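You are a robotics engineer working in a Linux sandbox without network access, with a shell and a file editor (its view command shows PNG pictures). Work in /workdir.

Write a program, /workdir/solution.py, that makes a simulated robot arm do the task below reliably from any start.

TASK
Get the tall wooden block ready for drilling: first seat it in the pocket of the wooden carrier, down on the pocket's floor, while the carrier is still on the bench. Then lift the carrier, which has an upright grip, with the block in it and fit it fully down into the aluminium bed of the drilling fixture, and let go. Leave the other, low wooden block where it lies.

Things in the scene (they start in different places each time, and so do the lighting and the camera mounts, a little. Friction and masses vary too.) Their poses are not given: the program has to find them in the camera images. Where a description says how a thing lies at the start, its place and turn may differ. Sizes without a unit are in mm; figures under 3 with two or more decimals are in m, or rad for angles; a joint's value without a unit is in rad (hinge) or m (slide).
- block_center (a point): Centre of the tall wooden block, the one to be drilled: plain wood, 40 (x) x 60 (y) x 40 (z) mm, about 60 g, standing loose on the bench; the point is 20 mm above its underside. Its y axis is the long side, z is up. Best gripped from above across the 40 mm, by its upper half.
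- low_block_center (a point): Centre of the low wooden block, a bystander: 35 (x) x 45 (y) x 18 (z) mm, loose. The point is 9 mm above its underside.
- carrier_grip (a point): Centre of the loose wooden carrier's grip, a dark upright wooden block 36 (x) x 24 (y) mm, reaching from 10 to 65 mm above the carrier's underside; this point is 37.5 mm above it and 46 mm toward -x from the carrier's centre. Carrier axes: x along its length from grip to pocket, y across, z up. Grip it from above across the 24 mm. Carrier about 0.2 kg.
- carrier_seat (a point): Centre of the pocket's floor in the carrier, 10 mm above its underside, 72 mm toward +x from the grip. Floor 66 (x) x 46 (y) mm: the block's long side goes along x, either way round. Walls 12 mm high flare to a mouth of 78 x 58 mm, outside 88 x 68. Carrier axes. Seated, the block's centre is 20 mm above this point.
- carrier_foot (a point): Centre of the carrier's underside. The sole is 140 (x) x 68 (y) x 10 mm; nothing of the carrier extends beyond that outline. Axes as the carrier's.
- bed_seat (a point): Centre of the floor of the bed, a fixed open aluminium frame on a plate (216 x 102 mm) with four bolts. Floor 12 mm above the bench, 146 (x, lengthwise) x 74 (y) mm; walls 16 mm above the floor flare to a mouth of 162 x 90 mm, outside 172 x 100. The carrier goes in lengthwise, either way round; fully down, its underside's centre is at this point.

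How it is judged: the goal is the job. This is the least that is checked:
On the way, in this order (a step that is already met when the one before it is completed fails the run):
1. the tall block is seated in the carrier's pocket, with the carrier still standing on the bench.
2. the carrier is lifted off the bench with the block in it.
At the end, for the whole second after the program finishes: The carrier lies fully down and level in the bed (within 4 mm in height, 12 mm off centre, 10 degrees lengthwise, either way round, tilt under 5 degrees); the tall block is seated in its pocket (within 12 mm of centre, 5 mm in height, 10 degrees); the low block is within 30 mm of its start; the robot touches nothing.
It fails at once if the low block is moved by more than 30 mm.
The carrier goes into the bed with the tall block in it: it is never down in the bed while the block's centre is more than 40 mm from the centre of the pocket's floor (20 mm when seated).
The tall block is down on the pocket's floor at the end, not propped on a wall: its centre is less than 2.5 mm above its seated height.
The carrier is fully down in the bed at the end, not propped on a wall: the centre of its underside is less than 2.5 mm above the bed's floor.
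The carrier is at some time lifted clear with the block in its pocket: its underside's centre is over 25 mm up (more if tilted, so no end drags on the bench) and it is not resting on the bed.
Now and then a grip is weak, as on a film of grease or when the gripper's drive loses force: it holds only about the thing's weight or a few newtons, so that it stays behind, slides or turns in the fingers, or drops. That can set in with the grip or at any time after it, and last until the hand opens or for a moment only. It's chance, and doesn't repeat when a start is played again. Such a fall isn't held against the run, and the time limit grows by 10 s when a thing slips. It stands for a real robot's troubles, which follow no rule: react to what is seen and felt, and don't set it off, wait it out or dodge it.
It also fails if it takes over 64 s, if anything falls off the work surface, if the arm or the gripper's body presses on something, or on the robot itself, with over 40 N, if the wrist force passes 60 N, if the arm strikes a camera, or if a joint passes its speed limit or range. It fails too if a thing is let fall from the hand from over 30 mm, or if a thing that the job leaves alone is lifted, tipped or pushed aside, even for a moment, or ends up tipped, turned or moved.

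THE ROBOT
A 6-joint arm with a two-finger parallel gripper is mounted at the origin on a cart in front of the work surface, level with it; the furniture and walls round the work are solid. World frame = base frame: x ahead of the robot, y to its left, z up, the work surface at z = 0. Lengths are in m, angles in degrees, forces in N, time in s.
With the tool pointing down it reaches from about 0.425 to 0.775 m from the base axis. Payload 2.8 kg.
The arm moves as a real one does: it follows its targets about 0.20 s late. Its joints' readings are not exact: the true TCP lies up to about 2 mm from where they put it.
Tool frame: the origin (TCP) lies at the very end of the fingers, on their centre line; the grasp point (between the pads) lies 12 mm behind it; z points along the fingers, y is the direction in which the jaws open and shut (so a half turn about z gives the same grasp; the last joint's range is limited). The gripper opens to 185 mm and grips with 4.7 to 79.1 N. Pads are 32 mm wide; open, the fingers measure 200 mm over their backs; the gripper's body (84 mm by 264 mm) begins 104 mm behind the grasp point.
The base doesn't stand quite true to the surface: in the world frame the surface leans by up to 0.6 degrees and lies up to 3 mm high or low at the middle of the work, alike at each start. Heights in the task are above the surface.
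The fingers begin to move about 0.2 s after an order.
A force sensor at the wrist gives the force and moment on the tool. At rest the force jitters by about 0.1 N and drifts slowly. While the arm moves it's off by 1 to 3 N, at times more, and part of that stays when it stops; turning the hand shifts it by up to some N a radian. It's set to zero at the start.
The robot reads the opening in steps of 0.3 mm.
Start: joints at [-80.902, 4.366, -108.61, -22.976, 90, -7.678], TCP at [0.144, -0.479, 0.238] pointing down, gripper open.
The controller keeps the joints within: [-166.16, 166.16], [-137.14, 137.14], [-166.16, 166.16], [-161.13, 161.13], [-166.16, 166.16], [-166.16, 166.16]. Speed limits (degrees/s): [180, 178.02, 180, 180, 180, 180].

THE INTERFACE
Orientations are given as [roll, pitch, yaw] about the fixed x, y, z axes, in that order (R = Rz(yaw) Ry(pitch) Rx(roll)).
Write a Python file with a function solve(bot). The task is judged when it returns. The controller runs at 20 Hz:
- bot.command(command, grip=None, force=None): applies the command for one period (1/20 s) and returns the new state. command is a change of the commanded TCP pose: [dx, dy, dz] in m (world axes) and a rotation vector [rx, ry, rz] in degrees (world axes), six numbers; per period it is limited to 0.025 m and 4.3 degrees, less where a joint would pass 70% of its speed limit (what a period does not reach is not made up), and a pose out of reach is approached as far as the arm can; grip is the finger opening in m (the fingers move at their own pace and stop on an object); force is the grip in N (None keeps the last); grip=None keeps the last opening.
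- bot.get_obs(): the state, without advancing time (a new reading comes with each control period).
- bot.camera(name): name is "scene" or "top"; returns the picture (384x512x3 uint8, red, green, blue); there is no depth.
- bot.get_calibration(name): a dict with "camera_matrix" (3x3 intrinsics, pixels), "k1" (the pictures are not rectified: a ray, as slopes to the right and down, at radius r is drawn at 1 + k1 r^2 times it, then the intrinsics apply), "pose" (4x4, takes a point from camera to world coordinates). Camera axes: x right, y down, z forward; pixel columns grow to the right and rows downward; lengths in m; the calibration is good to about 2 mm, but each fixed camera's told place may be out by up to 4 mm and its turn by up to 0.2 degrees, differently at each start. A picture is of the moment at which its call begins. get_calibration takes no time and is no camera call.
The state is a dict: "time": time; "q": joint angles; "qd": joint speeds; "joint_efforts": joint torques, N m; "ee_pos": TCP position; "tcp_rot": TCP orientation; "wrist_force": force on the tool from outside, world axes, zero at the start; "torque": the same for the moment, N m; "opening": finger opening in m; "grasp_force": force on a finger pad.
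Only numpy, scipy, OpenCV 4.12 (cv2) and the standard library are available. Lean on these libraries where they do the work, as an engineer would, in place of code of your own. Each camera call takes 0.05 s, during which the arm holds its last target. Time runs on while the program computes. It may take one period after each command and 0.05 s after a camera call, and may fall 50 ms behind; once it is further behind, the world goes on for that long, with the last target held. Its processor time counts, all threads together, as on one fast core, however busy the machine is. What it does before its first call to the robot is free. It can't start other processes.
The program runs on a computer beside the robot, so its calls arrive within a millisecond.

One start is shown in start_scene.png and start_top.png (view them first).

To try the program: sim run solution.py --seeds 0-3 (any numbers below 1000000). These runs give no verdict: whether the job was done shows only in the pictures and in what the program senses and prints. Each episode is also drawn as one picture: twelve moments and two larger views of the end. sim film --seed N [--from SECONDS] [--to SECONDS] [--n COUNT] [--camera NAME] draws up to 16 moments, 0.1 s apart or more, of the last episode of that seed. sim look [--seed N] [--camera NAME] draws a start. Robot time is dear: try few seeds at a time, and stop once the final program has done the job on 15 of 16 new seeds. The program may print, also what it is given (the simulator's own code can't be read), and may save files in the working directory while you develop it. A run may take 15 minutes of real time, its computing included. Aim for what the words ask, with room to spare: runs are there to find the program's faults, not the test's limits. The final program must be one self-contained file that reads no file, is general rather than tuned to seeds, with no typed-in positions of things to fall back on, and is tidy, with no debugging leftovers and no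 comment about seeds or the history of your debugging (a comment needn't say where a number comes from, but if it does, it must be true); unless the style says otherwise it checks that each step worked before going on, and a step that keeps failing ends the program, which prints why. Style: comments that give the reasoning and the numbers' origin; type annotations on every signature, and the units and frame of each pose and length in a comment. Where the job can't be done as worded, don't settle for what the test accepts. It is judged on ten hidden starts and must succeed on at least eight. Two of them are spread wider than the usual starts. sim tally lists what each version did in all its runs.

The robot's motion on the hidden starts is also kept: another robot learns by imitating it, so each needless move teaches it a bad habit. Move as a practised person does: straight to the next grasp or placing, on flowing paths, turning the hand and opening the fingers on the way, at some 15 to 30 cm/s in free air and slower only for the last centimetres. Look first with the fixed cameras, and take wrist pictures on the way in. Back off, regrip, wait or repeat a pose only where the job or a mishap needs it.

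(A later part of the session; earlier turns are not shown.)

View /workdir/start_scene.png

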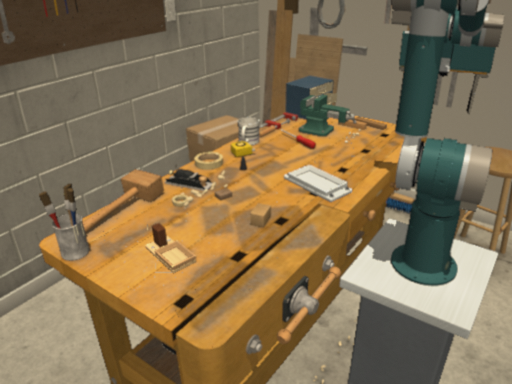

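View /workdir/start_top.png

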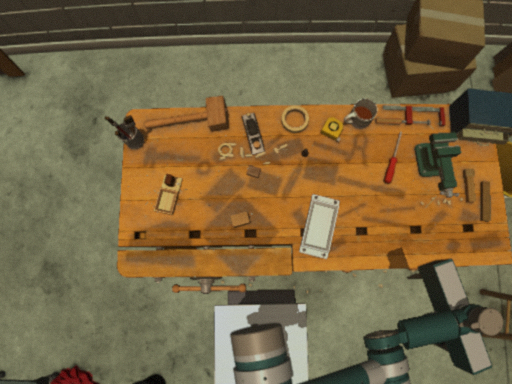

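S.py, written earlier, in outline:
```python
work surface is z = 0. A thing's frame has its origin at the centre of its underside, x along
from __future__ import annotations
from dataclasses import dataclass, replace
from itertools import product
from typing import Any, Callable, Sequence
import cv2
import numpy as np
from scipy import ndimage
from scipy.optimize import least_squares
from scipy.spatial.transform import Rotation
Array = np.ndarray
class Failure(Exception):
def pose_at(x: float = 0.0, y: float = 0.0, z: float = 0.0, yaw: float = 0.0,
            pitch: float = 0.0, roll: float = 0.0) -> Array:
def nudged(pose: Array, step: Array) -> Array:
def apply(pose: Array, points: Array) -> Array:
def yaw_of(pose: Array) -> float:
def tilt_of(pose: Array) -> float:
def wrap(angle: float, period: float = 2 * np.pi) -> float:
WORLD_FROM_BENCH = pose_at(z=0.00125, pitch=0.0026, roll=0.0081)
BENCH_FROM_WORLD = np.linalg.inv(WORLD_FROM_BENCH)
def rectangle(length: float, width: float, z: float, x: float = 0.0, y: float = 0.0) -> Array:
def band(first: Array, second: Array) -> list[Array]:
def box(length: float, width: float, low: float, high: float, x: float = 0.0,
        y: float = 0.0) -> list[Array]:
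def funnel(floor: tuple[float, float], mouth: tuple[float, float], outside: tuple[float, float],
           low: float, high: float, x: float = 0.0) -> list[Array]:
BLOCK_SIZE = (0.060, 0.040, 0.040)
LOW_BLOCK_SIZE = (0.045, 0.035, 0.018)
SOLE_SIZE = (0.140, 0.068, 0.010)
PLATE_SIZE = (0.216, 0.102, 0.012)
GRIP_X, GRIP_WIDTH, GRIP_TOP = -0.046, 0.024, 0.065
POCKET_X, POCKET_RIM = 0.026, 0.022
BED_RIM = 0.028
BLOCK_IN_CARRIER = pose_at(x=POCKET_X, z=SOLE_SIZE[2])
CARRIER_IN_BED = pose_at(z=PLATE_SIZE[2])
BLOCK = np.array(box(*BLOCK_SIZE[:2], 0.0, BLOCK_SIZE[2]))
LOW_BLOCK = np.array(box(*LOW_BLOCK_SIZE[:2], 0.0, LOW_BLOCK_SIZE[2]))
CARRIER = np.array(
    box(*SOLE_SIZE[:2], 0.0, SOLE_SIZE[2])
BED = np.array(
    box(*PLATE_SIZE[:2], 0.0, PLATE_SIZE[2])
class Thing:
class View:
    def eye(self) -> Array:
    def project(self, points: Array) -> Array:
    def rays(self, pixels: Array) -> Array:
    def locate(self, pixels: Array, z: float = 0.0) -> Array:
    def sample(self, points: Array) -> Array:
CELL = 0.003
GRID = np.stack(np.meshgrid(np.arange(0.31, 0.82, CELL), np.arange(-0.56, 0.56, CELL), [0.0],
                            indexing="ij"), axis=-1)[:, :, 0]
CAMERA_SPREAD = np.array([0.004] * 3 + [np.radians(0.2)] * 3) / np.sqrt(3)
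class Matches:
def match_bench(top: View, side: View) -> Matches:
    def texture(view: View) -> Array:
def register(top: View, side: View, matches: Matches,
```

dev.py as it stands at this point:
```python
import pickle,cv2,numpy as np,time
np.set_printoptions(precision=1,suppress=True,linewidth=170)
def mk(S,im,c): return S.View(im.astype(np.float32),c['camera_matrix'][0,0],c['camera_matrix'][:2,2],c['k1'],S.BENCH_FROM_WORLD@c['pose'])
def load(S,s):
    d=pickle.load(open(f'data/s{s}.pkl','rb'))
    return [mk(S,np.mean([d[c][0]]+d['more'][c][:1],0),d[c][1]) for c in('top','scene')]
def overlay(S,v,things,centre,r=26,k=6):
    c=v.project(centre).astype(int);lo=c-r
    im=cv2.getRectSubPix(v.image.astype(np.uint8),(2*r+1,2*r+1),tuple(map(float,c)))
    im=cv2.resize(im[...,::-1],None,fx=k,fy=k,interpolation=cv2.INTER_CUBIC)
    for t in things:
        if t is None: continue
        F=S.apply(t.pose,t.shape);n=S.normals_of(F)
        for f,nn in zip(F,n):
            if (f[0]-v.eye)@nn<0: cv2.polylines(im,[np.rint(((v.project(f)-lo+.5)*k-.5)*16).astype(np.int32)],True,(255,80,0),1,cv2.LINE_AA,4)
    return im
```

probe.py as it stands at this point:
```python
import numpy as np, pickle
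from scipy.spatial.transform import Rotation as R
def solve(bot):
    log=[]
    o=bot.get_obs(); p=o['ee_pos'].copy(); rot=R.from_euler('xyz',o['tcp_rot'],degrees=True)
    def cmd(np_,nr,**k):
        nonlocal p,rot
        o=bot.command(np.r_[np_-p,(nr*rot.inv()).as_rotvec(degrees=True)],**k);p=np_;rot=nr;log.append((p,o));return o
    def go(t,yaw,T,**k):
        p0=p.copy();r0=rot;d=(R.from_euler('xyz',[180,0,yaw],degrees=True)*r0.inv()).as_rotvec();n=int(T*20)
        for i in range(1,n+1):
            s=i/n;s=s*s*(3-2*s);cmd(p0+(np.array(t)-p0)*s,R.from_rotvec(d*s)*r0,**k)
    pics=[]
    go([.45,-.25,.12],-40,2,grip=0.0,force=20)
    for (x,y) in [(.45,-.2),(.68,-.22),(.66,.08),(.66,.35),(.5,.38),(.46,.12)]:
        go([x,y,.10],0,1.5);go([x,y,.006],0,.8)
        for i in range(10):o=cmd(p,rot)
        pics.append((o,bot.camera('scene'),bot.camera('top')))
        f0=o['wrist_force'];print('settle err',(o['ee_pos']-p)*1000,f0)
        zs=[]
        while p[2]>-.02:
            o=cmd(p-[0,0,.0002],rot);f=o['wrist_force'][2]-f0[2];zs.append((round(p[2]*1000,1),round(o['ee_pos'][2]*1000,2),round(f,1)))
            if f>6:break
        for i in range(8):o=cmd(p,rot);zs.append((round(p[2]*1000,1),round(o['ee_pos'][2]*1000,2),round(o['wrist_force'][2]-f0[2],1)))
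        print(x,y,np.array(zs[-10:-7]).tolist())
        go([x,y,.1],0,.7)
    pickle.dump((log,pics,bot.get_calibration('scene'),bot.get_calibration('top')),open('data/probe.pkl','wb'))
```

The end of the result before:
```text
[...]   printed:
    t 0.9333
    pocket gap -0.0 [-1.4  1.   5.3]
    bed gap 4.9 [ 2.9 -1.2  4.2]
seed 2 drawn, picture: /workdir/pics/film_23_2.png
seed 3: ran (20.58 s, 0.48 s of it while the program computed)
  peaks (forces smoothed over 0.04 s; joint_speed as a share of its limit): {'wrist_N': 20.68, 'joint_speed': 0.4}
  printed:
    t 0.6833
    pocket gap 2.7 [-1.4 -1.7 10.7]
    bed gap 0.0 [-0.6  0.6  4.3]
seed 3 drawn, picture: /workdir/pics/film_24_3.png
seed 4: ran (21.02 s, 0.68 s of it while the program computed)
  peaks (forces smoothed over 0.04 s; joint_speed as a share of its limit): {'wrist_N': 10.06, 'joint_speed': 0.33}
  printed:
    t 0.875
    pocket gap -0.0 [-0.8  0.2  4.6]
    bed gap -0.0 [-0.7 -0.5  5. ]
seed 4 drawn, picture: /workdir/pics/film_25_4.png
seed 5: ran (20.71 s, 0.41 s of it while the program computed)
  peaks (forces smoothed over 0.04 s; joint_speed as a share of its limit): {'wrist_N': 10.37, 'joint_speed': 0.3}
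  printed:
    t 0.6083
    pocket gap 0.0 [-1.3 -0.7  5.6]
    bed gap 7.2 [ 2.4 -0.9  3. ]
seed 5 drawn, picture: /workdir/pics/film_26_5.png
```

```bash
cd /workdir; cat > t4.py <<'E'
import S
from dev import *
out=[]
for s in range(6):
    log,pics,cal,poses=pickle.load(open(f'data/run{s}.pkl','rb'));row=[]
    for tag,o,h,a,b in pics:
        if tag in('block','air'):
            row.append(overlay(S,mk(S,a,cal['top']),[],h[:3,3]+[0,0,.24],60,3))
        if tag in('blockair','air','end'):
            row.append(overlay(S,mk(S,b,cal['scene']),[],h[:3,3]+[0,0,-.02],45,363/91))
    out.append(np.hstack(row))
    print(s,[(t,round(o['opening']*1000,1),round(o['grasp_force'],1)) for t,o,*_ in pics])
cv2.imwrite('pics/z.png',np.vstack(out))
log=pickle.load(open(f'data/run3.pkl','rb'))[0]
for tag,o,h,p in log:
    if tag in('close','pocket','open','close2','lift2'): print(tag,round(o['time'],2),h[:3,3]*1000,(p-h)[:3,3]*1000,o['wrist_force']@h[:3,:3],o['torque']@h[:3,:3]*100,round(o['opening']*1000,1),round(o['grasp_force'],1))
E
python3 t4.py
```

View /workdir/pics/z.png

```text
0 [('start', 184.7, 0.0), ('block', 39.9, 15.0), ('blockair', 39.9, 15.0), ('seated', 60.8, 0.0), ('grip', 24.0, 30.0), ('air', 24.0, 30.0), ('end', 49.9, 0.0)]
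1 [('start', 184.7, 0.0), ('block', 39.9, 14.9), ('blockair', 39.9, 14.9), ('seated', 60.8, 0.0), ('grip', 24.0, 29.9), ('air', 24.0, 29.9), ('end', 49.9, 0.0)]
2 [('start', 184.7, 0.0), ('block', 39.9, 15.0), ('blockair', 39.9, 15.0), ('seated', 60.8, 0.0), ('grip', 24.0, 29.9), ('air', 24.0, 29.9), ('end', 49.9, 0.0)]
3 [('start', 184.7, 0.0), ('block', 40.2, 14.9), ('blockair', 39.9, 15.0), ('seated', 60.8, 0.0), ('grip', 24.0, 29.9), ('air', 24.0, 29.9), ('end', 49.9, 0.0)]
4 [('start', 184.7, 0.0), ('block', 40.2, 14.8), ('blockair', 40.2, 14.8), ('seated', 60.8, 0.0), ('grip', 24.0, 29.9), ('air', 24.0, 29.9), ('end', 49.9, 0.0)]
5 [('start', 184.7, 0.0), ('block', 39.9, 15.0), ('blockair', 39.9, 15.0), ('seated', 60.8, 0.0), ('grip', 24.0, 30.0), ('air', 24.0, 30.0), ('end', 49.9, 0.0)]
close 4.43 [ 568.2 -108.    19.7] [-0.9  1.1 -2.7] [-0.5 -0.4 -0.2] [ 0.9  0.6 -1.2] 68.0 0.0
close 4.48 [ 568.3 -107.9   19.4] [-0.9  1.  -2.4] [-0.5 -0.2 -0. ] [ 0.2  1.4 -0.1] 68.0 0.0
close 4.53 [ 568.3 -107.9   19.3] [-0.9  1.  -2.3] [-0.6 -0.4  0. ] [-0.3 -0.8 -1.5] 68.0 0.0
close 4.58 [ 568.3 -107.7   19.1] [-0.9  0.8 -2.1] [-0.5 -0.3  0.1] [ 0.5  0.1 -1.1] 68.0 0.0
close 4.63 [ 568.2 -107.6   18.9] [-0.8  0.7 -1.9] [-0.6 -0.3 -0.1] [ 0.7 -0.2 -0.2] 64.0 0.0
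close 4.68 [ 568.  -107.6   18.7] [-0.7  0.6 -1.7] [-0.4 -0.1 -0. ] [-0.4 -0.3 -0. ] 56.5 0.0
close 4.73 [ 567.9 -107.5   18.5] [-0.6  0.6 -1.5] [-0.5 -0.3 -0.1] [ 0.9 -0.4 -0.6] 47.7 0.0
close 4.78 [ 567.8 -107.5   18.4] [-0.5  0.5 -1.4] [-0.2 -0.3  1.5] [0.6 1.6 0.4] 40.2 14.9
close 4.83 [ 567.9 -107.5   18.4] [-0.5  0.6 -1.4] [-1.1 -0.5  1.4] [-9.  12.5 -0.3] 40.2 14.9
close 4.88 [ 567.9 -107.5   18.4] [-0.5  0.6 -1.4] [-1.1 -0.7  2.3] [-10.4  17.1  -0.4] 40.2 14.9
pocket 7.78 [420.  325.8 101.3] [ 0.1  1.8 -2. ] [ 0.4 -0.1 -0.9] [0.  1.1 0.6] 39.9 15.0
pocket 7.83 [420.1 326.1 101.1] [-0.   1.5 -4.1] [ 0.4  0.2 -0.6] [ 1.9  1.3 -0.8] 39.9 15.0
pocket 7.88 [419.9 326.2 100.6] [ 0.1  1.4 -6.9] [0.4 0.2 0.1] [3.3 1.5 0.7] 39.9 15.0
pocket 7.93 [419.6 326.1  99.3] [ 0.5  1.5 -9.9] [ 0.6 -0.7 -0.8] [-6.3 -4.1  1.2] 39.9 15.0
pocket 7.98 [420.4 326.7  98.2] [ -0.4   0.9 -13.9] [ 0.5 -0.6 -0.5] [-2.6 -2.9  0.4] 39.9 15.0
pocket 8.03 [422.  327.8  97. ] [ -2.   -0.1 -18.1] [0.4 0.3 0.5] [ 4.8  0.6 -0.5] 39.9 15.0
pocket 8.08 [422.8 328.3  94.2] [ -2.8  -0.7 -21. ] [-0.1  0.9  0.5] [5.  2.2 0. ] 39.9 15.0
pocket 8.13 [422.6 328.3  89.6] [ -2.6  -0.6 -22.1] [ 0.7 -0.1 -0.1] [1.5 0.2 0.7] 39.9 15.0
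pocket 8.18 [422.  328.   84.3] [ -2.   -0.3 -22.2] [ 0.9 -0.2 -0.6] [-1.9 -1.1 -0.6] 39.9 15.0
pocket 8.23 [421.7 327.8  78.7] [ -1.7  -0.2 -21.7] [ 0.  -0.3 -0.5] [ 0.9 -0.7 -0.1] 39.9 15.0
pocket 8.28 [421.6 327.8  73.3] [ -1.6  -0.1 -20.6] [ 0.  -0.2 -0.4] [-1.  -0.6 -0.4] 39.9 15.0
pocket 8.33 [421.5 327.7  67.9] [ -1.4  -0.  -18.5] [ 0.4  0.3 -0.8] [0.3 0.3 0. ] 39.9 15.0
pocket 8.38 [421.3 327.6  62.8] [ -1.3   0.1 -15.6] [ 0.7 -0.3 -0.2] [ 0.9 -0.4 -0.3] 39.9 15.0
pocket 8.43 [421.2 327.5  58.2] [ -1.1   0.2 -11.8] [ 0.6  0.2 -0.8] [ 0.3 -0.4  0.4] 39.9 15.0
pocket 8.48 [420.9 327.3  54.3] [-0.9  0.3 -7.9] [ 0.3  0.3 -1.2] [-0.   1.5  0.4] 39.9 15.0
pocket 8.53 [420.6 327.2  51.4] [-0.6  0.5 -5. ] [ 0.5  0.2 -1.5] [-0.1 -0.9  0.2] 39.9 15.0
pocket 8.58 [420.4 327.1  49.5] [-0.3  0.6 -3.1] [ 0.3  0.2 -1.3] [ 0.4 -0.9 -0.1] 39.9 15.0
pocket 8.63 [420.3 327.1  48.6] [-0.3  0.5 -2.2] [ 0.1 -0.  -1.3] [ 0.1 -0.5  0.2] 39.9 15.0
pocket 8.68 [420.4 327.2  48.2] [-0.4  0.4 -3. ] [ 0.1  0.1 -0.8] [ 0.5 -0.9  0.5] 39.9 15.0
pocket 8.73 [420.6 327.4  48.1] [-0.6  0.3 -4.1] [ 0.2 -0.  -0.8] [ 0.9  0.8 -0.2] 39.9 15.0
pocket 8.78 [420.7 327.5  47.8] [-0.7  0.2 -5. ] [ 0.1 -0.  -0.4] [ 0.3 -0.3  0.8] 39.9 15.0
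pocket 8.83 [420.8 327.5  47.2] [-0.7  0.1 -5.6] [ 0.1 -0.1 -0.3] [ 1.3 -0.1 -0.7] 39.9 15.0
pocket 8.88 [420.7 327.5  46.2] [-0.7  0.2 -5.8] [ 0.6  0.  -0.7] [-0.4 -0.3  1.3] 39.9 15.0
pocket 8.93 [420.5 327.4  44.9] [-0.5  0.2 -5.7] [ 0.4  0.2 -0.7] [ 0.8 -0.9 -0.3] 39.9 15.0
pocket 8.98 [420.4 327.3  43.6] [-0.3  0.3 -5.6] [ 0.6  0.6 -0.8] [ 1.   0.2 -0.2] 39.9 15.0
pocket 9.03 [420.3 327.2  42.3] [-0.2  0.4 -5.5] [-0.   0.3 -1. ] [-0.2 -0.9 -0.2] 39.9 15.0
pocket 9.08 [420.2 327.2  41. ] [-0.2  0.4 -5.4] [-0.1  0.3 -0.9] [-0.1  0.2  0.1] 39.9 15.0
pocket 9.13 [420.2 327.2  39.7] [-0.1  0.5 -5.3] [ 0.3  0.2 -1.1] [-0.  -0.9  0.8] 39.9 15.0
pocket 9.18 [420.2 327.2  38.5] [-0.1  0.5 -5.3] [ 0.4  0.2 -0.8] [-0.4 -1.5  0.4] 39.9 15.0
pocket 9.23 [420.1 327.2  37.3] [-0.1  0.5 -5.3] [ 0.2  0.1 -0.9] [-0.1  0.7 -1. ] 39.9 15.0
pocket 9.28 [420.1 327.2  36.1] [-0.1  0.5 -5.3] [ 0.3 -0.  -0.7] [-0.   0.4  0.5] 39.9 15.0
pocket 9.33 [420.1 327.2  34.9] [-0.1  0.5 -5.3] [ 0.5 -0.1 -0.7] [0.5 0.9 0.3] 39.9 15.0
pocket 9.38 [420.1 327.2  33.7] [-0.1  0.5 -5.3] [ 0.4 -0.1 -0.9] [ 0.8 -0.1  0.3] 39.9 15.0
pocket 9.43 [420.1 327.2  32.5] [-0.1  0.5 -4.4] [ 0.2 -0.2 -0.6] [0.9 0.7 0.3] 39.9 15.0
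pocket 9.48 [420.1 327.1  31.3] [-0.   0.5 -3.5] [ 0.5  0.  -0.5] [0.2 0.4 0.7] 39.9 15.0
pocket 9.53 [420.8 327.5  31.1] [-0.7  0.1 -3.6] [ 1.8 -1.5  9.4] [-37.1 -20.6   1.4] 39.9 15.0
pocket 9.58 [421.3 327.9  31.1] [-1.3 -0.2 -3.6] [ 2.7 -2.2 14.3] [-77.2 -42.4   0.3] 39.9 15.0
pocket 9.63 [421.7 328.2  31.1] [-1.6 -0.5 -3.6] [ 2.8 -3.2 17.3] [-113.7  -57.9    1.8] 39.9 15.0
pocket 9.68 [421.9 328.3  31.1] [-1.9 -0.7 -3.6] [ 2.6 -2.9 16.9] [-111.7  -58.1    0.6] 39.9 15.0
open 9.73 [422.  328.4  31.1] [-2.  -0.7 -3.6] [ 3.4 -3.9 19.4] [-139.8  -74.5    0.8] 39.9 15.0
open 9.78 [422.2 328.5  31.1] [-2.1 -0.8 -3.6] [ 3.3 -4.1 19.8] [-145.5  -76.8    1.3] 39.9 15.0
open 9.83 [422.2 328.5  31.1] [-2.2 -0.8 -3.6] [ 3.4 -4.3 20.1] [-150.5  -77.9    2.7] 39.9 15.0
open 9.88 [422.2 328.5  31.1] [-2.2 -0.9 -3.6] [ 3.2 -3.6 19.6] [-131.1  -73.3    0.3] 39.9 15.0
open 9.93 [421.7 328.2  30.3] [-1.7 -0.5 -2.8] [0.3 0.5 2. ] [ 6.5  2.7 -0.1] 44.0 0.0
open 9.98 [421.1 327.8  29.4] [-1.1 -0.2 -1.9] [0.6 0.2 0.1] [ 1.2 -1.3  0.3] 51.5 0.0
open 10.03 [420.7 327.6  28.9] [-0.7  0.  -1.4] [ 0.   0.  -0.3] [-0.3  0.9  0.3] 58.3 0.0
open 10.08 [420.7 327.6  28.7] [-0.6  0.1 -1.2] [ 0.2  0.  -0.4] [ 0.6 -1.1  0.2] 60.8 0.0
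open 10.23 [420.6 327.6  28.6] [-0.5 -0.9 -1.1] [ 0.3  0.1 -0.2] [-0.9 -1.9 -1. ] 62.1 0.0
open 10.28 [420.6 327.6  28.6] [-0.4 -3.9 -1.1] [ 0.2  0.  -0.1] [ 0.7 -1.3 -1.1] 62.1 0.0
open 10.33 [420.3 327.4  28.4] [ 0.1 -8.2 -0.9] [0.2 0.3 0. ] [ 2.9  1.  -0.6] 62.1 0.0
open 10.38 [419.3 326.6  27.6] [  1.4 -13.2  -0. ] [-1.  -0.   0.2] [ 1.   9.5 -1.1] 62.1 0.0
open 10.43 [417.8 324.2  26. ] [  3.2 -17.5   1.6] [-0.6 -0.8 -0.8] [-1.7  9.   0.3] 62.1 0.0
open 10.48 [417.  320.4  24.9] [  4.3 -21.    2.8] [-0.6 -0.7 -1.2] [-1.6  6.5  0.4] 62.1 0.0
open 10.53 [417.4 315.6  25. ] [  4.3 -23.9   2.8] [-0.5 -0.1 -0.3] [-0.8  7.7  0.6] 62.1 0.0
open 10.58 [418.2 309.9  25.5] [  3.8 -25.9   2.3] [-0.3  0.3 -0.6] [ 1.   4.3 -0.1] 62.1 0.0
open 10.63 [419.2 303.4  26.3] [  3.2 -26.7   1.6] [ 0.  -0.3 -0.8] [ 1.3  3.  -0.8] 62.1 0.0
open 10.68 [420.1 296.4  26.9] [  2.6 -26.4   1. ] [ 0.2 -0.3 -0.6] [1.8 1.6 0.4] 62.1 0.0
open 10.73 [420.9 289.1  27.4] [  2.  -24.9   0.5] [ 0.1  0.8 -0.8] [ 1.4 -0.1  0. ] 62.1 0.0
open 10.78 [421.6 281.9  27.8] [  1.6 -22.2   0.2] [ 0.  -0.4 -0.6] [ 1.2 -1.8  0.5] 62.1 0.0
open 10.83 [422.1 275.2  28.1] [  1.2 -18.5  -0.1] [ 0.1 -0.4 -0.3] [ 0.7 -4.2  0.3] 62.1 0.0
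open 10.88 [422.5 269.3  28.2] [  0.8 -13.5  -0.2] [ 0.7  0.1 -0.6] [ 0.6 -5.3 -0.2] 62.1 0.0
open 10.93 [422.8 264.4  28.4] [ 0.5 -8.7 -0.4] [1.2 0.1 0.1] [ 0.7 -6.4 -0.2] 62.1 0.0
open 10.98 [423.  260.8  28.4] [ 0.4 -5.1 -0.4] [ 1.3  0.3 -0.4] [ 0.4 -7.8  0.3] 62.1 0.0
open 11.03 [423.2 258.5  28.5] [ 0.2 -2.7 -0.5] [ 0.9 -0.1 -0.2] [ 0.2 -5.6  0.4] 62.1 0.0
close2 11.08 [423.3 257.2  28.6] [ 0.  -1.4 -0.6] [ 0.3  0.2 -0.6] [ 0.4 -4.7  0.6] 62.1 0.0
close2 11.13 [423.4 256.4  28.7] [-0.1 -0.7 -0.7] [ 0.4  0.3 -0.3] [ 0.7 -2.5  0.3] 62.1 0.0
close2 11.18 [423.4 256.1  28.7] [-0.1 -0.3 -0.7] [ 0.1  0.3 -0.2] [ 0.3 -1.2 -0. ] 62.1 0.0
close2 11.23 [423.4 255.9  28.7] [-0.1 -0.1 -0.7] [ 0.4  0.  -0.1] [ 0.6 -0.3 -0.1] 62.1 0.0
close2 11.28 [423.4 255.8  28.7] [-0.  -0.  -0.7] [ 0.2  0.1 -0.5] [ 1.   0.8 -0.4] 58.0 0.0
close2 11.33 [423.4 255.7  28.8] [ 0.   0.  -0.8] [ 0.2  0.1 -0.4] [ 0.9 -0.5 -0. ] 50.2 0.0
close2 11.38 [423.3 255.7  28.7] [ 0.1  0.1 -0.7] [ 0.1  0.  -0.3] [ 1.8  0.3 -0.3] 41.5 0.0
close2 11.43 [423.3 255.6  28.8] [ 0.1  0.1 -0.8] [ 0.2  0.1 -0.4] [ 1.7 -0.6  0.3] 32.4 0.0
close2 11.48 [423.4 255.6  28.8] [-0.   0.2 -0.8] [ 0.1 -0.2  1.3] [-10.7  -4.6  14.9] 24.0 30.6
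close2 11.53 [423.4 255.5  28.8] [-0.   0.2 -0.8] [-0.3 -0.3 -1.2] [-0.1  1.3  1.5] 24.0 29.9
close2 11.58 [423.4 255.5  28.8] [-0.   0.2 -0.8] [-0.3 -0.4 -1.2] [0.  5.1 2.5] 24.0 29.9
close2 11.63 [423.4 255.5  28.8] [-0.   0.2 -0.8] [-0.5 -0.4 -1.1] [-1.8  6.2  0.8] 24.0 29.9
lift2 11.78 [423.4 255.5  28.8] [-0.1  0.3  0. ] [-0.3 -0.5 -1.2] [-2.4  4.6  3. ] 24.0 29.9
lift2 11.83 [423.4 255.4  28.8] [-0.1  0.3  2.3] [ 0.2 -0.1 -3.1] [ 1.1 -7.4 -0.6] 24.0 29.9
lift2 11.88 [423.5 255.4  29.2] [-0.2  0.3  5.4] [ 0.2  0.1 -3.8] [ -4.7 -11.7   1. ] 24.0 29.9
lift2 11.93 [423.7 255.4  30.3] [-0.4  0.3  9. ] [-0.1  1.2 -2.8] [ 9.3 -6.6 -0.2] 24.0 29.9
lift2 11.98 [422.8 255.   31.4] [ 0.5  0.7 13.3] [-0.2  0.5 -3.9] [  3.1 -10.2   0.8] 24.0 29.9
lift2 12.03 [421.6 254.4  33.4] [ 1.8  1.3 17.4] [ 0.2  0.4 -3.9] [ 2.2 -9.6 -0.1] 24.0 29.9
lift2 12.08 [420.4 253.9  36.3] [ 3.   1.8 21. ] [ 0.4 -0.5 -4.2] [ -4.6 -13.    0.8] 24.0 29.9
lift2 12.13 [420.  253.8  40.6] [ 3.3  1.9 23.4] [ 0.2  0.3 -3.5] [ -1.8 -10.8   1. ] 24.0 29.9
lift2 12.18 [420.3 253.9  46. ] [ 3.1  1.9 24.7] [ 0.6 -0.4 -3.2] [ 2.  -9.   0.6] 24.0 29.9
lift2 12.23 [420.5 254.   52. ] [ 2.8  1.7 25.2] [ 0.6 -0.  -2.9] [  2.3 -10.3   0.8] 24.0 29.9
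lift2 12.28 [420.8 254.1  58.3] [ 2.6  1.6 25. ] [ 0.  -0.3 -2.5] [  1.7 -10.2  -0.2] 24.0 29.9
lift2 12.33 [421.  254.2  64.7] [ 2.3  1.5 24. ] [ 0.6  0.2 -2.7] [  1.5 -10.2  -0.1] 24.0 29.9
lift2 12.38 [421.2 254.3  71.1] [ 2.2  1.4 22.3] [-0.3  0.1 -3. ] [  1.6 -10.2   0.9] 24.0 29.9
lift2 12.43 [421.4 254.4  77.2] [ 2.   1.3 19.7] [ 0.1 -0.  -3. ] [  1.5 -10.1   0.9] 24.0 29.9
lift2 12.48 [421.5 254.5  82.9] [ 1.8  1.3 16.3] [ 0.3  0.3 -2.6] [ 1.4 -8.6  0.8] 24.0 29.9
lift2 12.53 [421.7 254.6  88. ] [ 1.7  1.2 12. ] [ 0.6  0.1 -2.1] [ 0.1 -8.6 -0.1] 24.0 29.9
```

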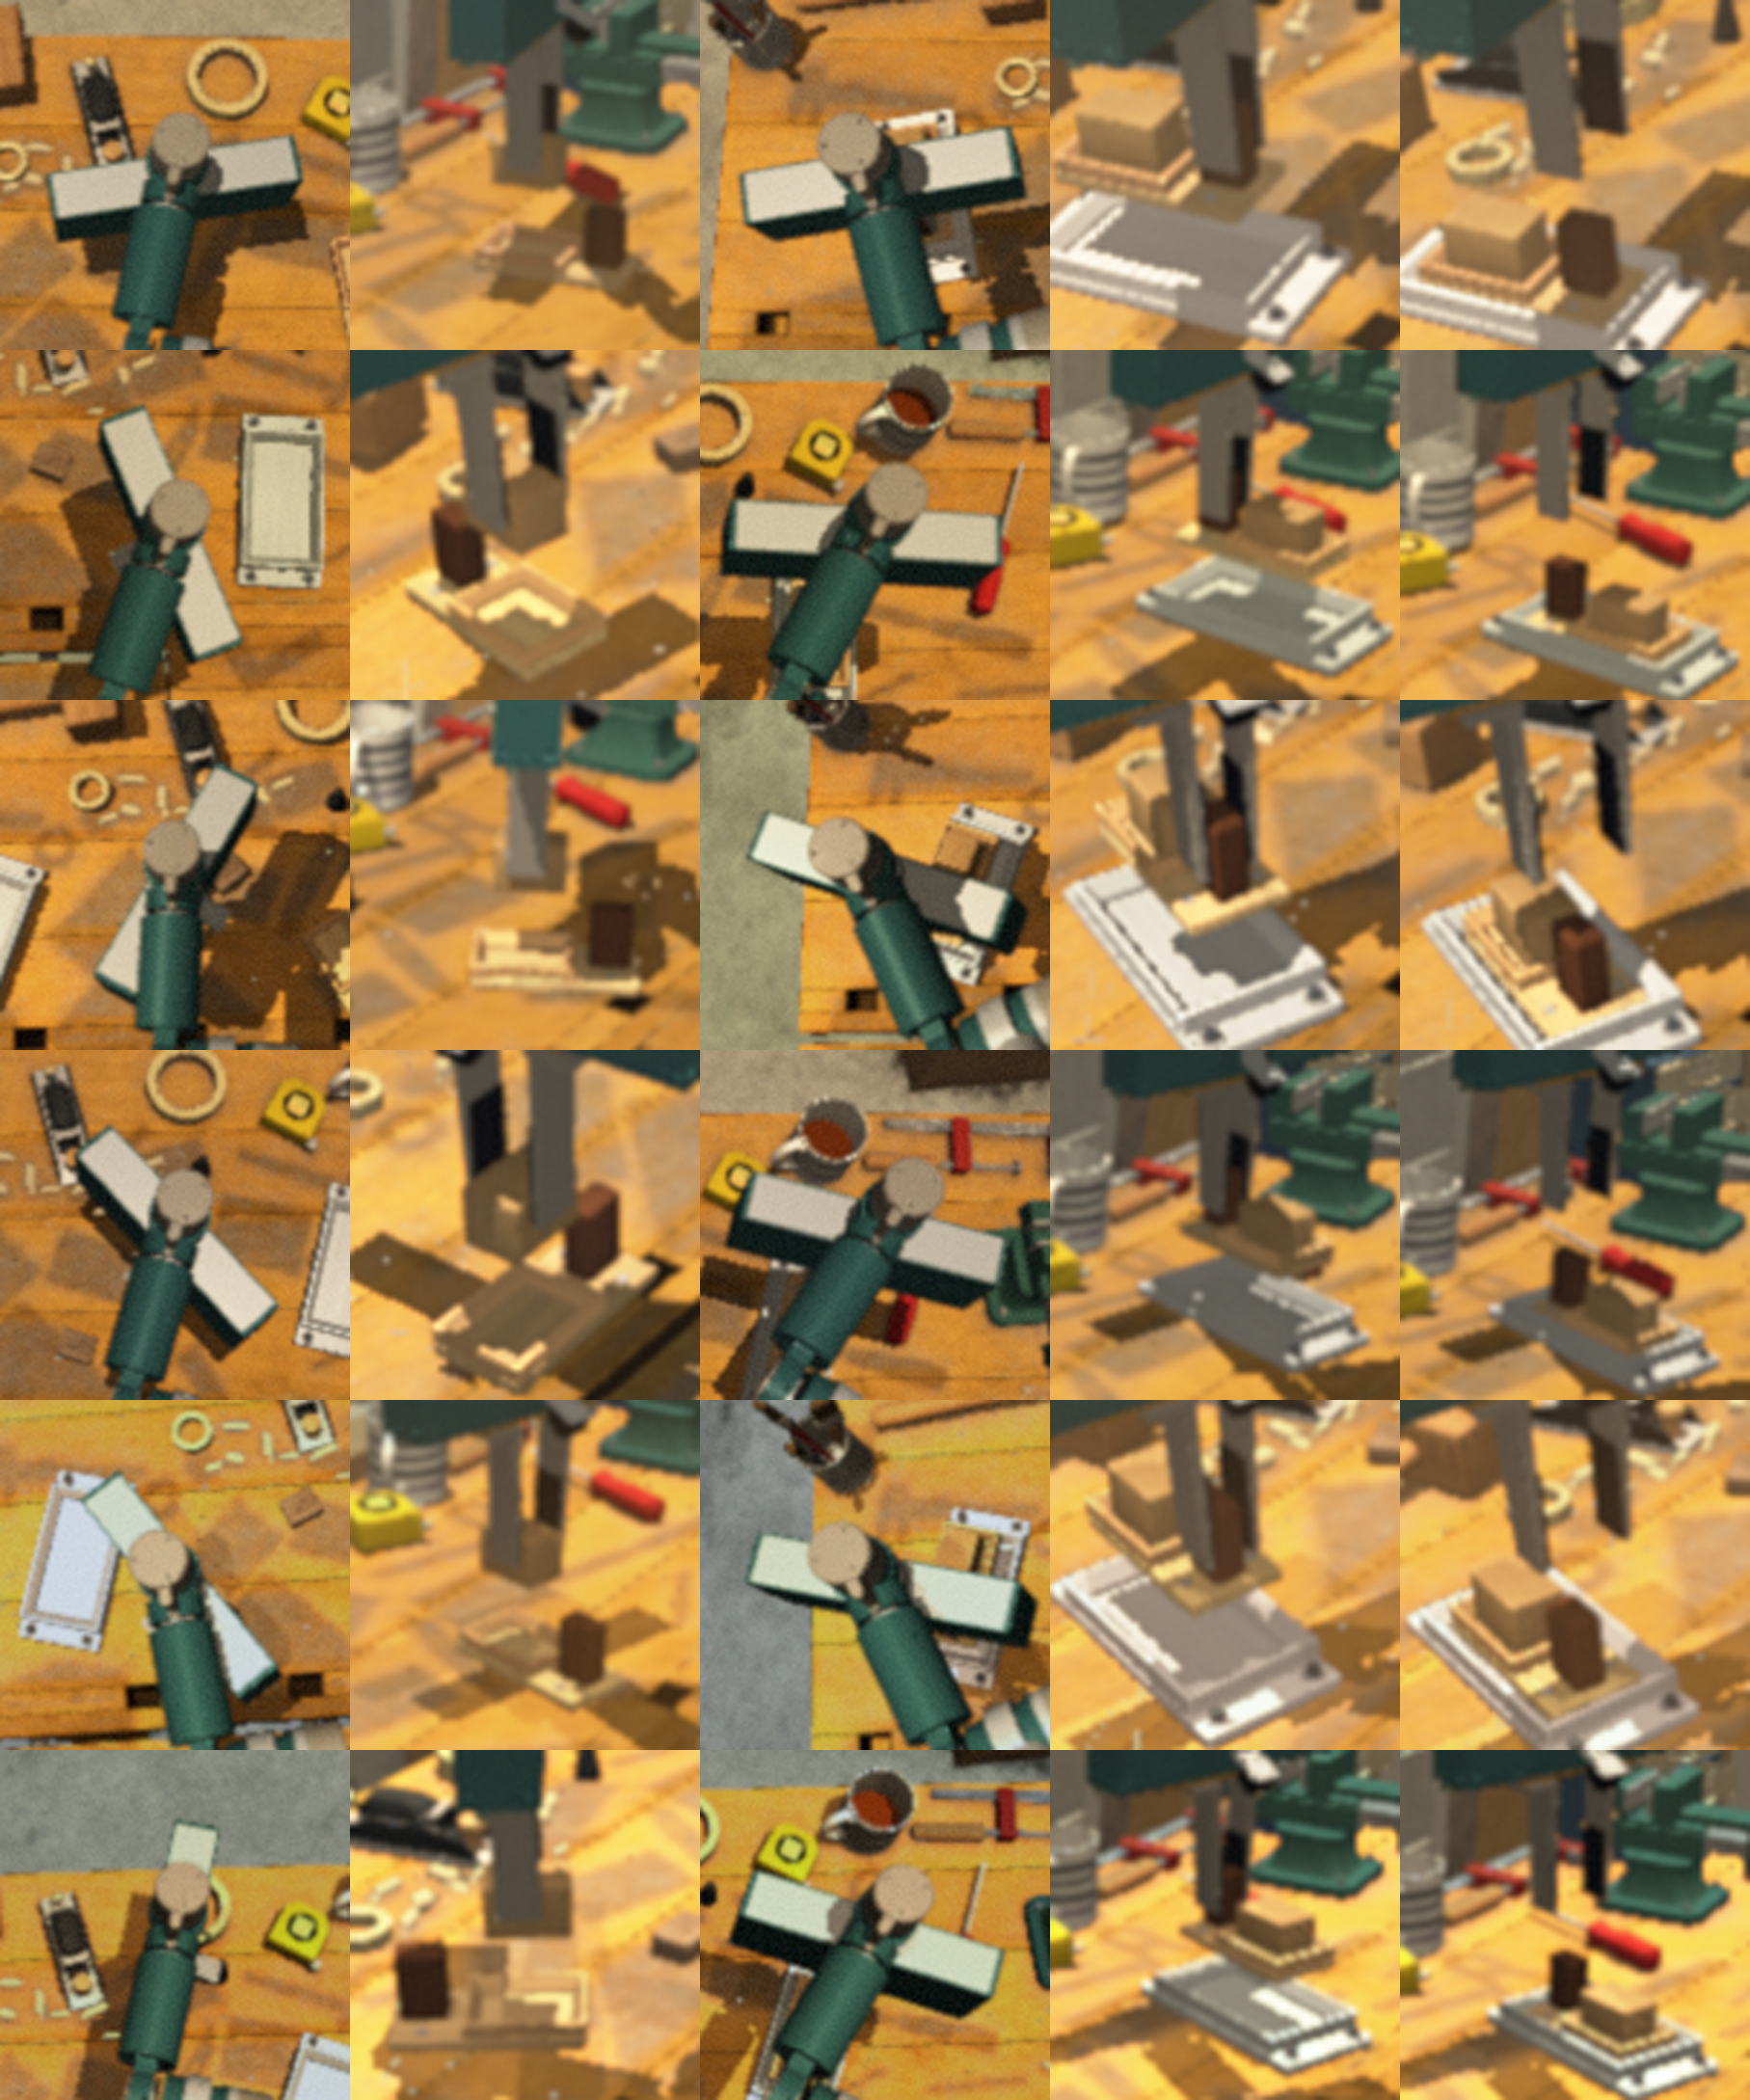

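```bash
cd /workdir; cat > t5.py <<'E'
import S
from dev import *
from scipy.optimize import least_squares
log,pics,cs,ct=pickle.load(open('data/probe.pkl','rb'))
F=np.array([o['wrist_force'] for p,o in log]);T=np.array([o['torque'] for p,o in log])
i=np.flatnonzero(F[:,2]>10)
for k in i[::9]: 
    j=k
    while F[j,2]>1:j-=1
    f=F[k]-F[j-3:j].mean(0);t=T[k]-T[j-3:j].mean(0);print(f,t*100,'h',np.round([t[0]/f[1],-t[1]/f[0]],3))
# rectify at trial heights in hand frame
out=[]
for s in range(6):
    log,pics,cal,poses=pickle.load(open(f'data/run{s}.pkl','rb'))
    t,d=mk(S,pics[0][3],cal['top']),mk(S,pics[0][4],cal['scene']);T,D=S.register(t,d,S.match_bench(t,d));row=[]
    tag,o,h,a,b=pics[1]
    X,Y=np.meshgrid(np.arange(-.06,.06,.0005),np.arange(-.16,.16,.0005),indexing='ij')
    for v,im,z in((T,a,.21),(D,b,.2),(D,b,.22)):
        r=S.replace(v,image=im.astype(np.float32)).sample(S.apply(h,np.dstack([X,Y,0*X+z])))[...,::-1].astype(np.uint8).copy()
        cv2.rectangle(r,(320-264,120-50),(320+264,120+50),(0,0,255));row.append(r)
    out.append(np.hstack(row))
cv2.imwrite('pics/z.png',np.vstack(out))
E
python3 t5.py
```

View /workdir/pics/z.png

```text
[-6.5  3.6 11.3] [ 98.1 166.2   3.6] h [0.3 0.3]
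[-12.    6.6  21.4] [179.9 313.6   3.8] h [0.3 0.3]
[-10.1   4.3  11.7] [114.2 261.6   5.5] h [0.3 0.3]
[-10.9  -0.8  12.7] [-14.3 283.1   5.1] h [0.2 0.3]
[-10.1  -4.7  10.8] [-116.8  258.2    5.6] h [0.2 0.3]
[-9.3 -6.5 13.6] [-153.7  238.9    5.2] h [0.2 0.3]
[-13.   -2.5  21.6] [-48.9 345.6   6.1] h [0.2 0.3]
```

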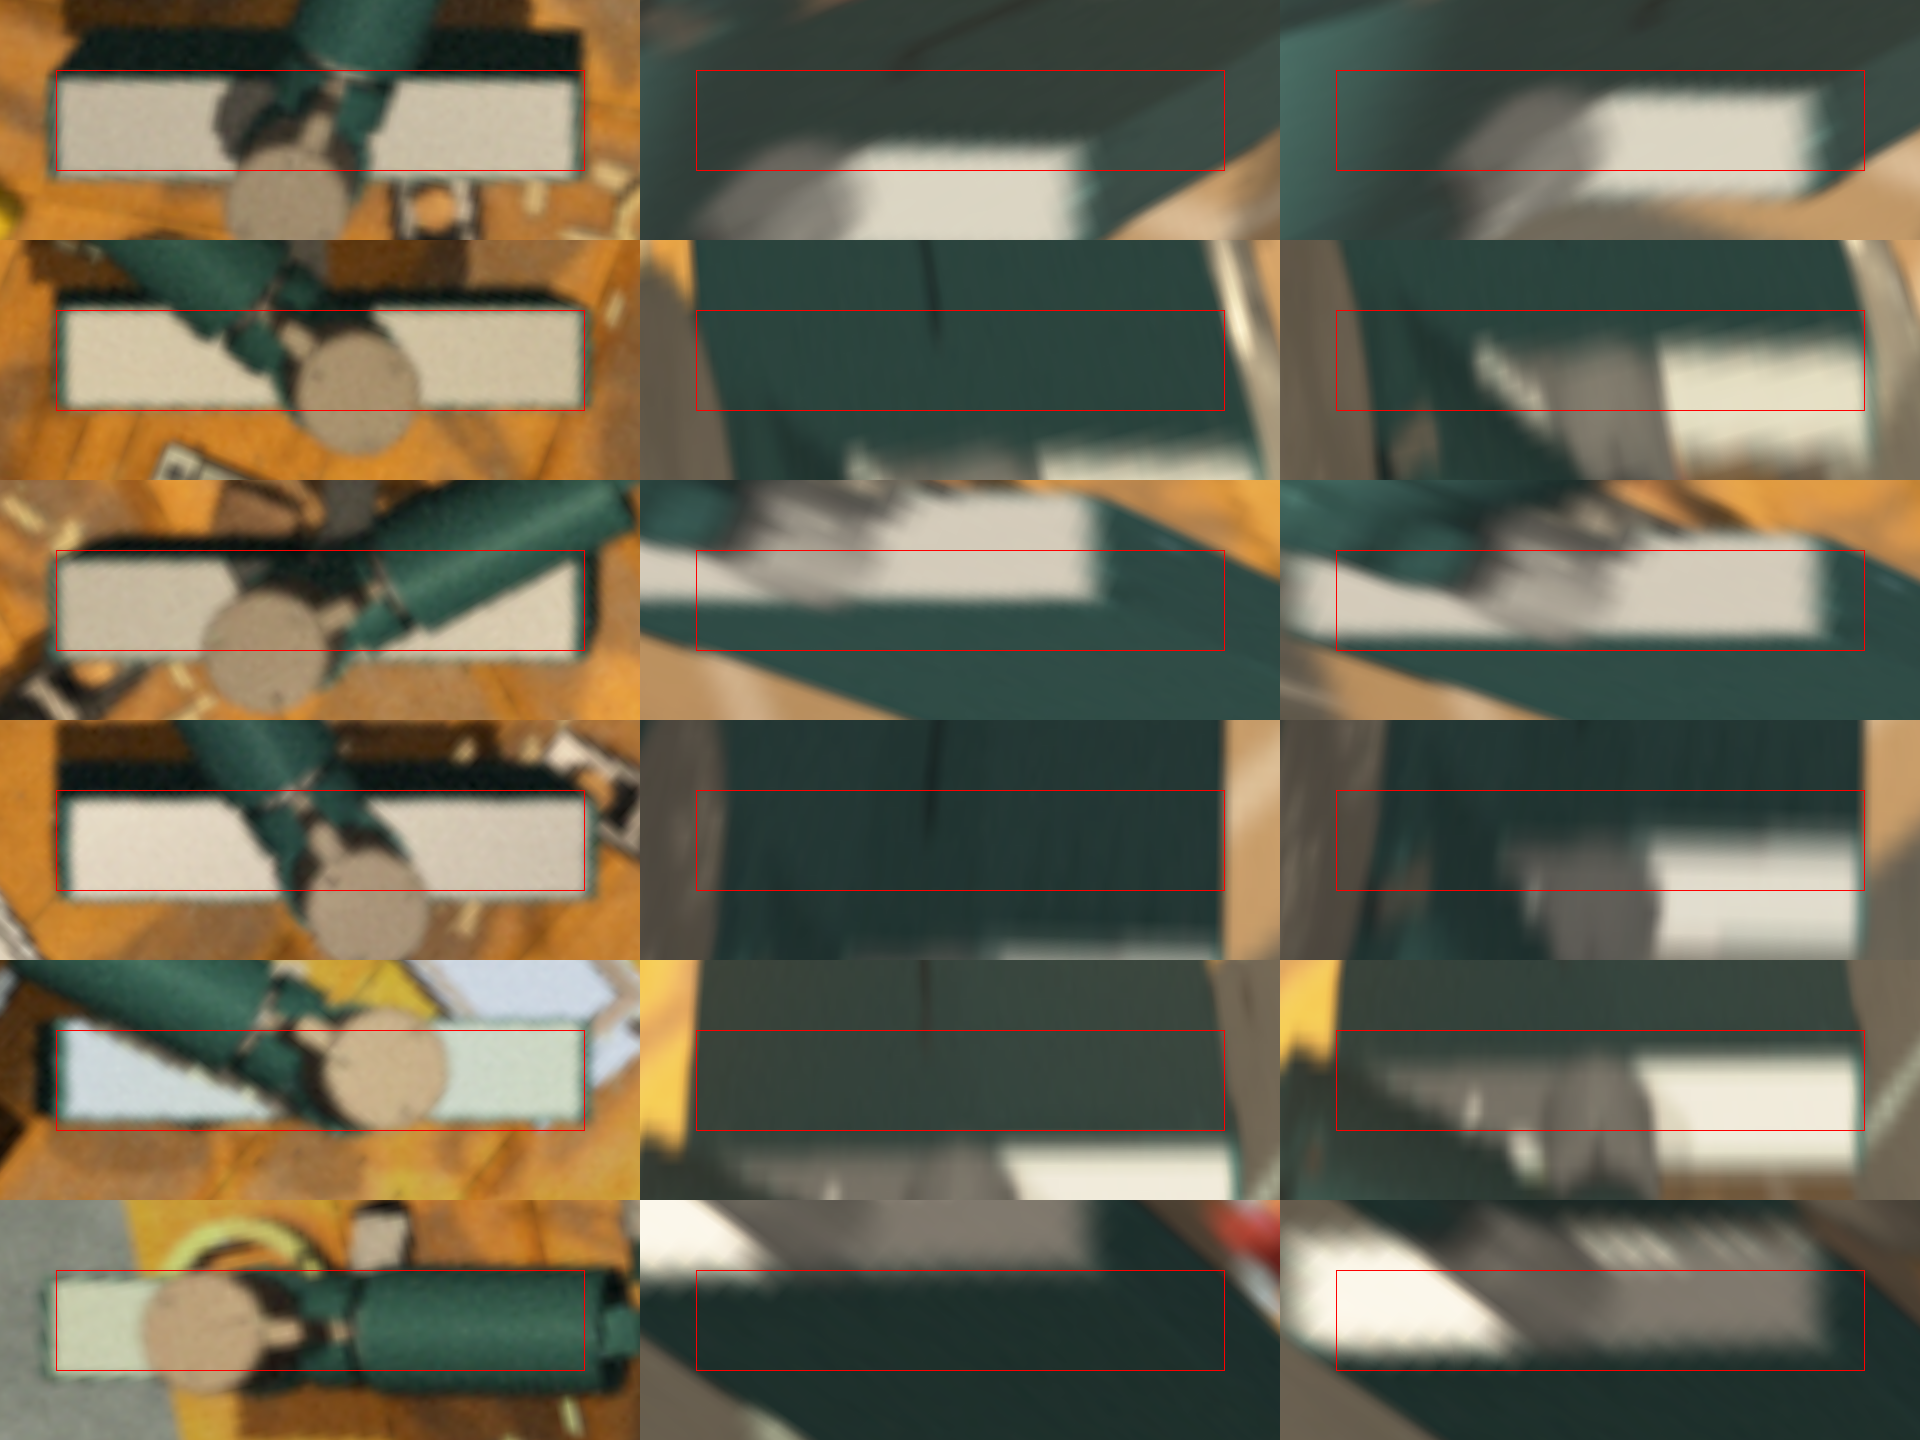

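```bash
cd /workdir; cat > t6.py <<'E'
import S
from dev import *
def edges(v,h,z):
    X,Y=np.meshgrid(np.arange(-45,46)*.001,np.arange(-145,146)*.001,indexing='ij')
    b=v.sample(S.apply(h,np.dstack([X,Y,0*X+z])))[...,2]
    b=cv2.GaussianBlur(b,None,1.0);r=[]
    for prof,n in((b[:,np.abs(Y[0])>.05][:,25:-25].mean(1),25),(b[28:63].mean(0),126)):
        c=len(prof)//2
        for sg in(1,-1):
            p=prof[c::sg];g=-np.gradient(p);k=n-12+g[n-12:n+13].argmax()
            w=(g[k-3:k+4]-g[k]*.5).clip(0)
            r.append(k+(w*np.arange(-3,4)).sum()/w.sum() if g[k]>7 else np.nan)
    return np.array(r)
for z in(.226,.228,.230):
  A=[];B=[]
  for s in range(6):
    log,pics,cal,poses=pickle.load(open(f'data/run{s}.pkl','rb'))
    t,d=mk(S,pics[0][3],cal['top']),mk(S,pics[0][4],cal['scene']);T,D=S.register(t,d,S.match_bench(t,d))
    for tag,o,h,a,b in pics[1:]:
        e=edges(S.replace(T,image=a.astype(np.float32)),h,z);f=edges(S.replace(D,image=b.astype(np.float32)),h,z)
        off=h[:2,:2]@[(e[0]-e[1])/2,(e[2]-e[3])/2]
        if z==.228:print(s,tag,h[:3,3]*100,e,f,off)
        loc=S.apply(np.linalg.inv(h),D.eye);sl=np.array([-loc[0],loc[0],-loc[1],loc[1]])/(loc[2]-z)
        for i in range(4):
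            if np.isfinite(e[i]-f[i]):B.append((sl[i],f[i]-e[i]))
        A.append([e[0]+e[1],e[2]+e[3]])
  B=np.array(B);B=B[np.abs(B[:,0])>.7];print(z,np.nanmedian(A,0),np.nanstd(A,0),'dz',np.median(B[:,1]/B[:,0]))
E
python3 t6.py
```

```text
0.226 [ 48.8 254.5] [0.4 0.7] dz 3.488771847466017
0 block [61.7 -6.3  1.8] [ 23.   25.6 127.  127.1] [nan nan nan nan] [-1.2 -0.3]
0 blockair [ 57.1 -31.1  10.1] [ 23.1  25.4 126.5 127.9] [nan nan nan nan] [-1.  -0.9]
0 seated [ 57.  -31.4   2.7] [ 23.3  25.7 126.5 127.6] [nan nan nan nan] [-1.1 -0.7]
0 grip [ 49.9 -32.6   2.9] [ 22.8  25.8 126.4 127.5] [nan nan nan nan] [-1.4 -0.8]
0 air [50.8 23.3 10.1] [ 23.4  25.3 127.5 127.1] [  nan  21.9 123.1   nan] [-1.  0.]
0 end [50.7 23.6 12.5] [ 23.1  25.2 127.5 127.2] [  nan  19.1 117.3   nan] [-1. -0.]
1 block [ 46.2 -10.4   1.8] [ 20.6  28.2 126.  127.9] [  nan   nan 126.3   nan] [-2.2  3.2]
1 blockair [53.1 27.3 10.2] [ 20.9  27.7 127.8 125.1] [  nan   nan 129.3   nan] [-3.1  2. ]
1 seated [53.2 27.7  2.7] [ 20.9  27.8 129.1 125. ] [  nan   nan 127.3   nan] [-3.1  2.6]
1 grip [60.3 26.4  2.9] [ 20.5  28.  129.3 124.4] [  nan   nan 127.3   nan] [-3.2  3.1]
1 air [ 58.1 -26.   10.1] [ 21.9  26.9 130.2 123.4] [nan nan nan nan] [-2.2  3.6]
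1 end [ 58.1 -26.2  12.6] [ 22.   26.8 130.3 123.8] [nan nan nan nan] [-2.2  3.4]
2 block [53.8  3.2  1.8] [ 26.1  22.8 129.1 125.3] [ 24.9   nan 126.1   nan] [-0.8  2.4]
2 blockair [ 49.8 -16.3  10.1] [ 25.   23.5 129.1 125.3] [ nan 23.2  nan  nan] [-0.3  2. ]
2 seated [ 49.7 -16.5   2.7] [ 25.2  23.3 129.2 125.4] [nan nan nan nan] [-0.1  2.1]
2 grip [ 43.5 -20.    2.9] [ 24.8  23.  129.1 125.1] [25.7 23.7  nan  nan] [-0.2  2.2]
2 air [48.5 31.  10.2] [ 22.   26.3 129.3 125.3] [  nan   nan 127.7   nan] [-1.4  2.6]
2 end [48.4 31.3 12.5] [ 21.5  26.4 129.4 125.3] [  nan   nan 125.8   nan] [-1.6  2.8]
3 block [ 56.8 -10.7   1.8] [ 24.8  24.3 129.  126.2] [  nan   nan 128.1   nan] [1.2 0.7]
3 blockair [42.  32.3 10.2] [ 22.9  26.2 127.3 127.5] [ 24.9  25.1 129.9 125.3] [-0.2  1.6]
3 seated [42.1 32.8  2.9] [ 23.3  26.2 127.  128.2] [ 25.1  23.8 130.  125.4] [-0.7  1.4]
3 grip [42.3 25.6  2.9] [ 23.9  25.9 127.2 128.1] [  nan  23.1 130.1 125.3] [-0.5  1. ]
3 air [ 61.6 -35.7  10.2] [ 26.9  22.2 128.3 127.2] [nan nan nan nan] [ 2.4 -0.1]
3 end [ 61.7 -36.   12.7] [ 27.   22.2 128.4 126.8] [nan nan nan nan] [2.5 0.1]
4 block [48.9 14.6  1.8] [ 19.2   nan 122.7 130.1] [  nan   nan 124.1   nan] [nan nan]
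4 blockair [ 52.7 -14.5  10.2] [ 18.8  30.  128.9 125. ] [ nan  nan 129.  nan] [-4.9  3.4]
4 seated [ 52.8 -15.    2.7] [ 18.9  30.2 128.7 125.1] [ nan  nan 129.  nan] [-5.   3.2]
4 grip [ 45.8 -13.1   2.9] [ 18.9  30.1 128.5 125.2] [ nan  nan 129.  nan] [-5.   3.1]
4 air [52.2 31.4 10.1] [ 17.9  30.4 127.2 126.4] [  nan  27.9 127.1   nan] [-5.9  2. ]
4 end [52.1 31.6 12.6] [ 17.9  30.3 127.1 126.2] [  nan  23.9 124.6   nan] [-5.9  2. ]
5 block [ 69.9 -10.3   1.8] [  nan   nan   nan 124.2] [28.9  nan  nan  nan] [nan nan]
5 blockair [51.8 17.9 10.1] [ 25.7  22.9 130.  123.4] [ 26.2  22.8 131.    nan] [-0.9  3.4]
5 seated [51.7 18.1  2.7] [ 26.1  23.  130.1 123.4] [ 25.8  23.4 130.1   nan] [-0.8  3.6]
5 grip [57.5 22.4  2.9] [ 26.1  22.9 130.1 124. ] [ 26.   23.5 131.    nan] [-0.5  3.4]
5 air [ 57.5 -30.   10.1] [ 23.1  26.2 130.4 123.3] [  nan   nan 133.9   nan] [-0.2  3.9]
5 end [ 57.5 -30.2  12.6] [ 23.1  26.2 131.  123. ] [  nan   nan 130.9   nan] [-0.   4.3]
0.228 [ 48.8 254.1] [0.4 0.6] dz 1.4022859393042624
0.23 [ 48.6 253.7] [0.4 0.7] dz -0.7442817697029418
```

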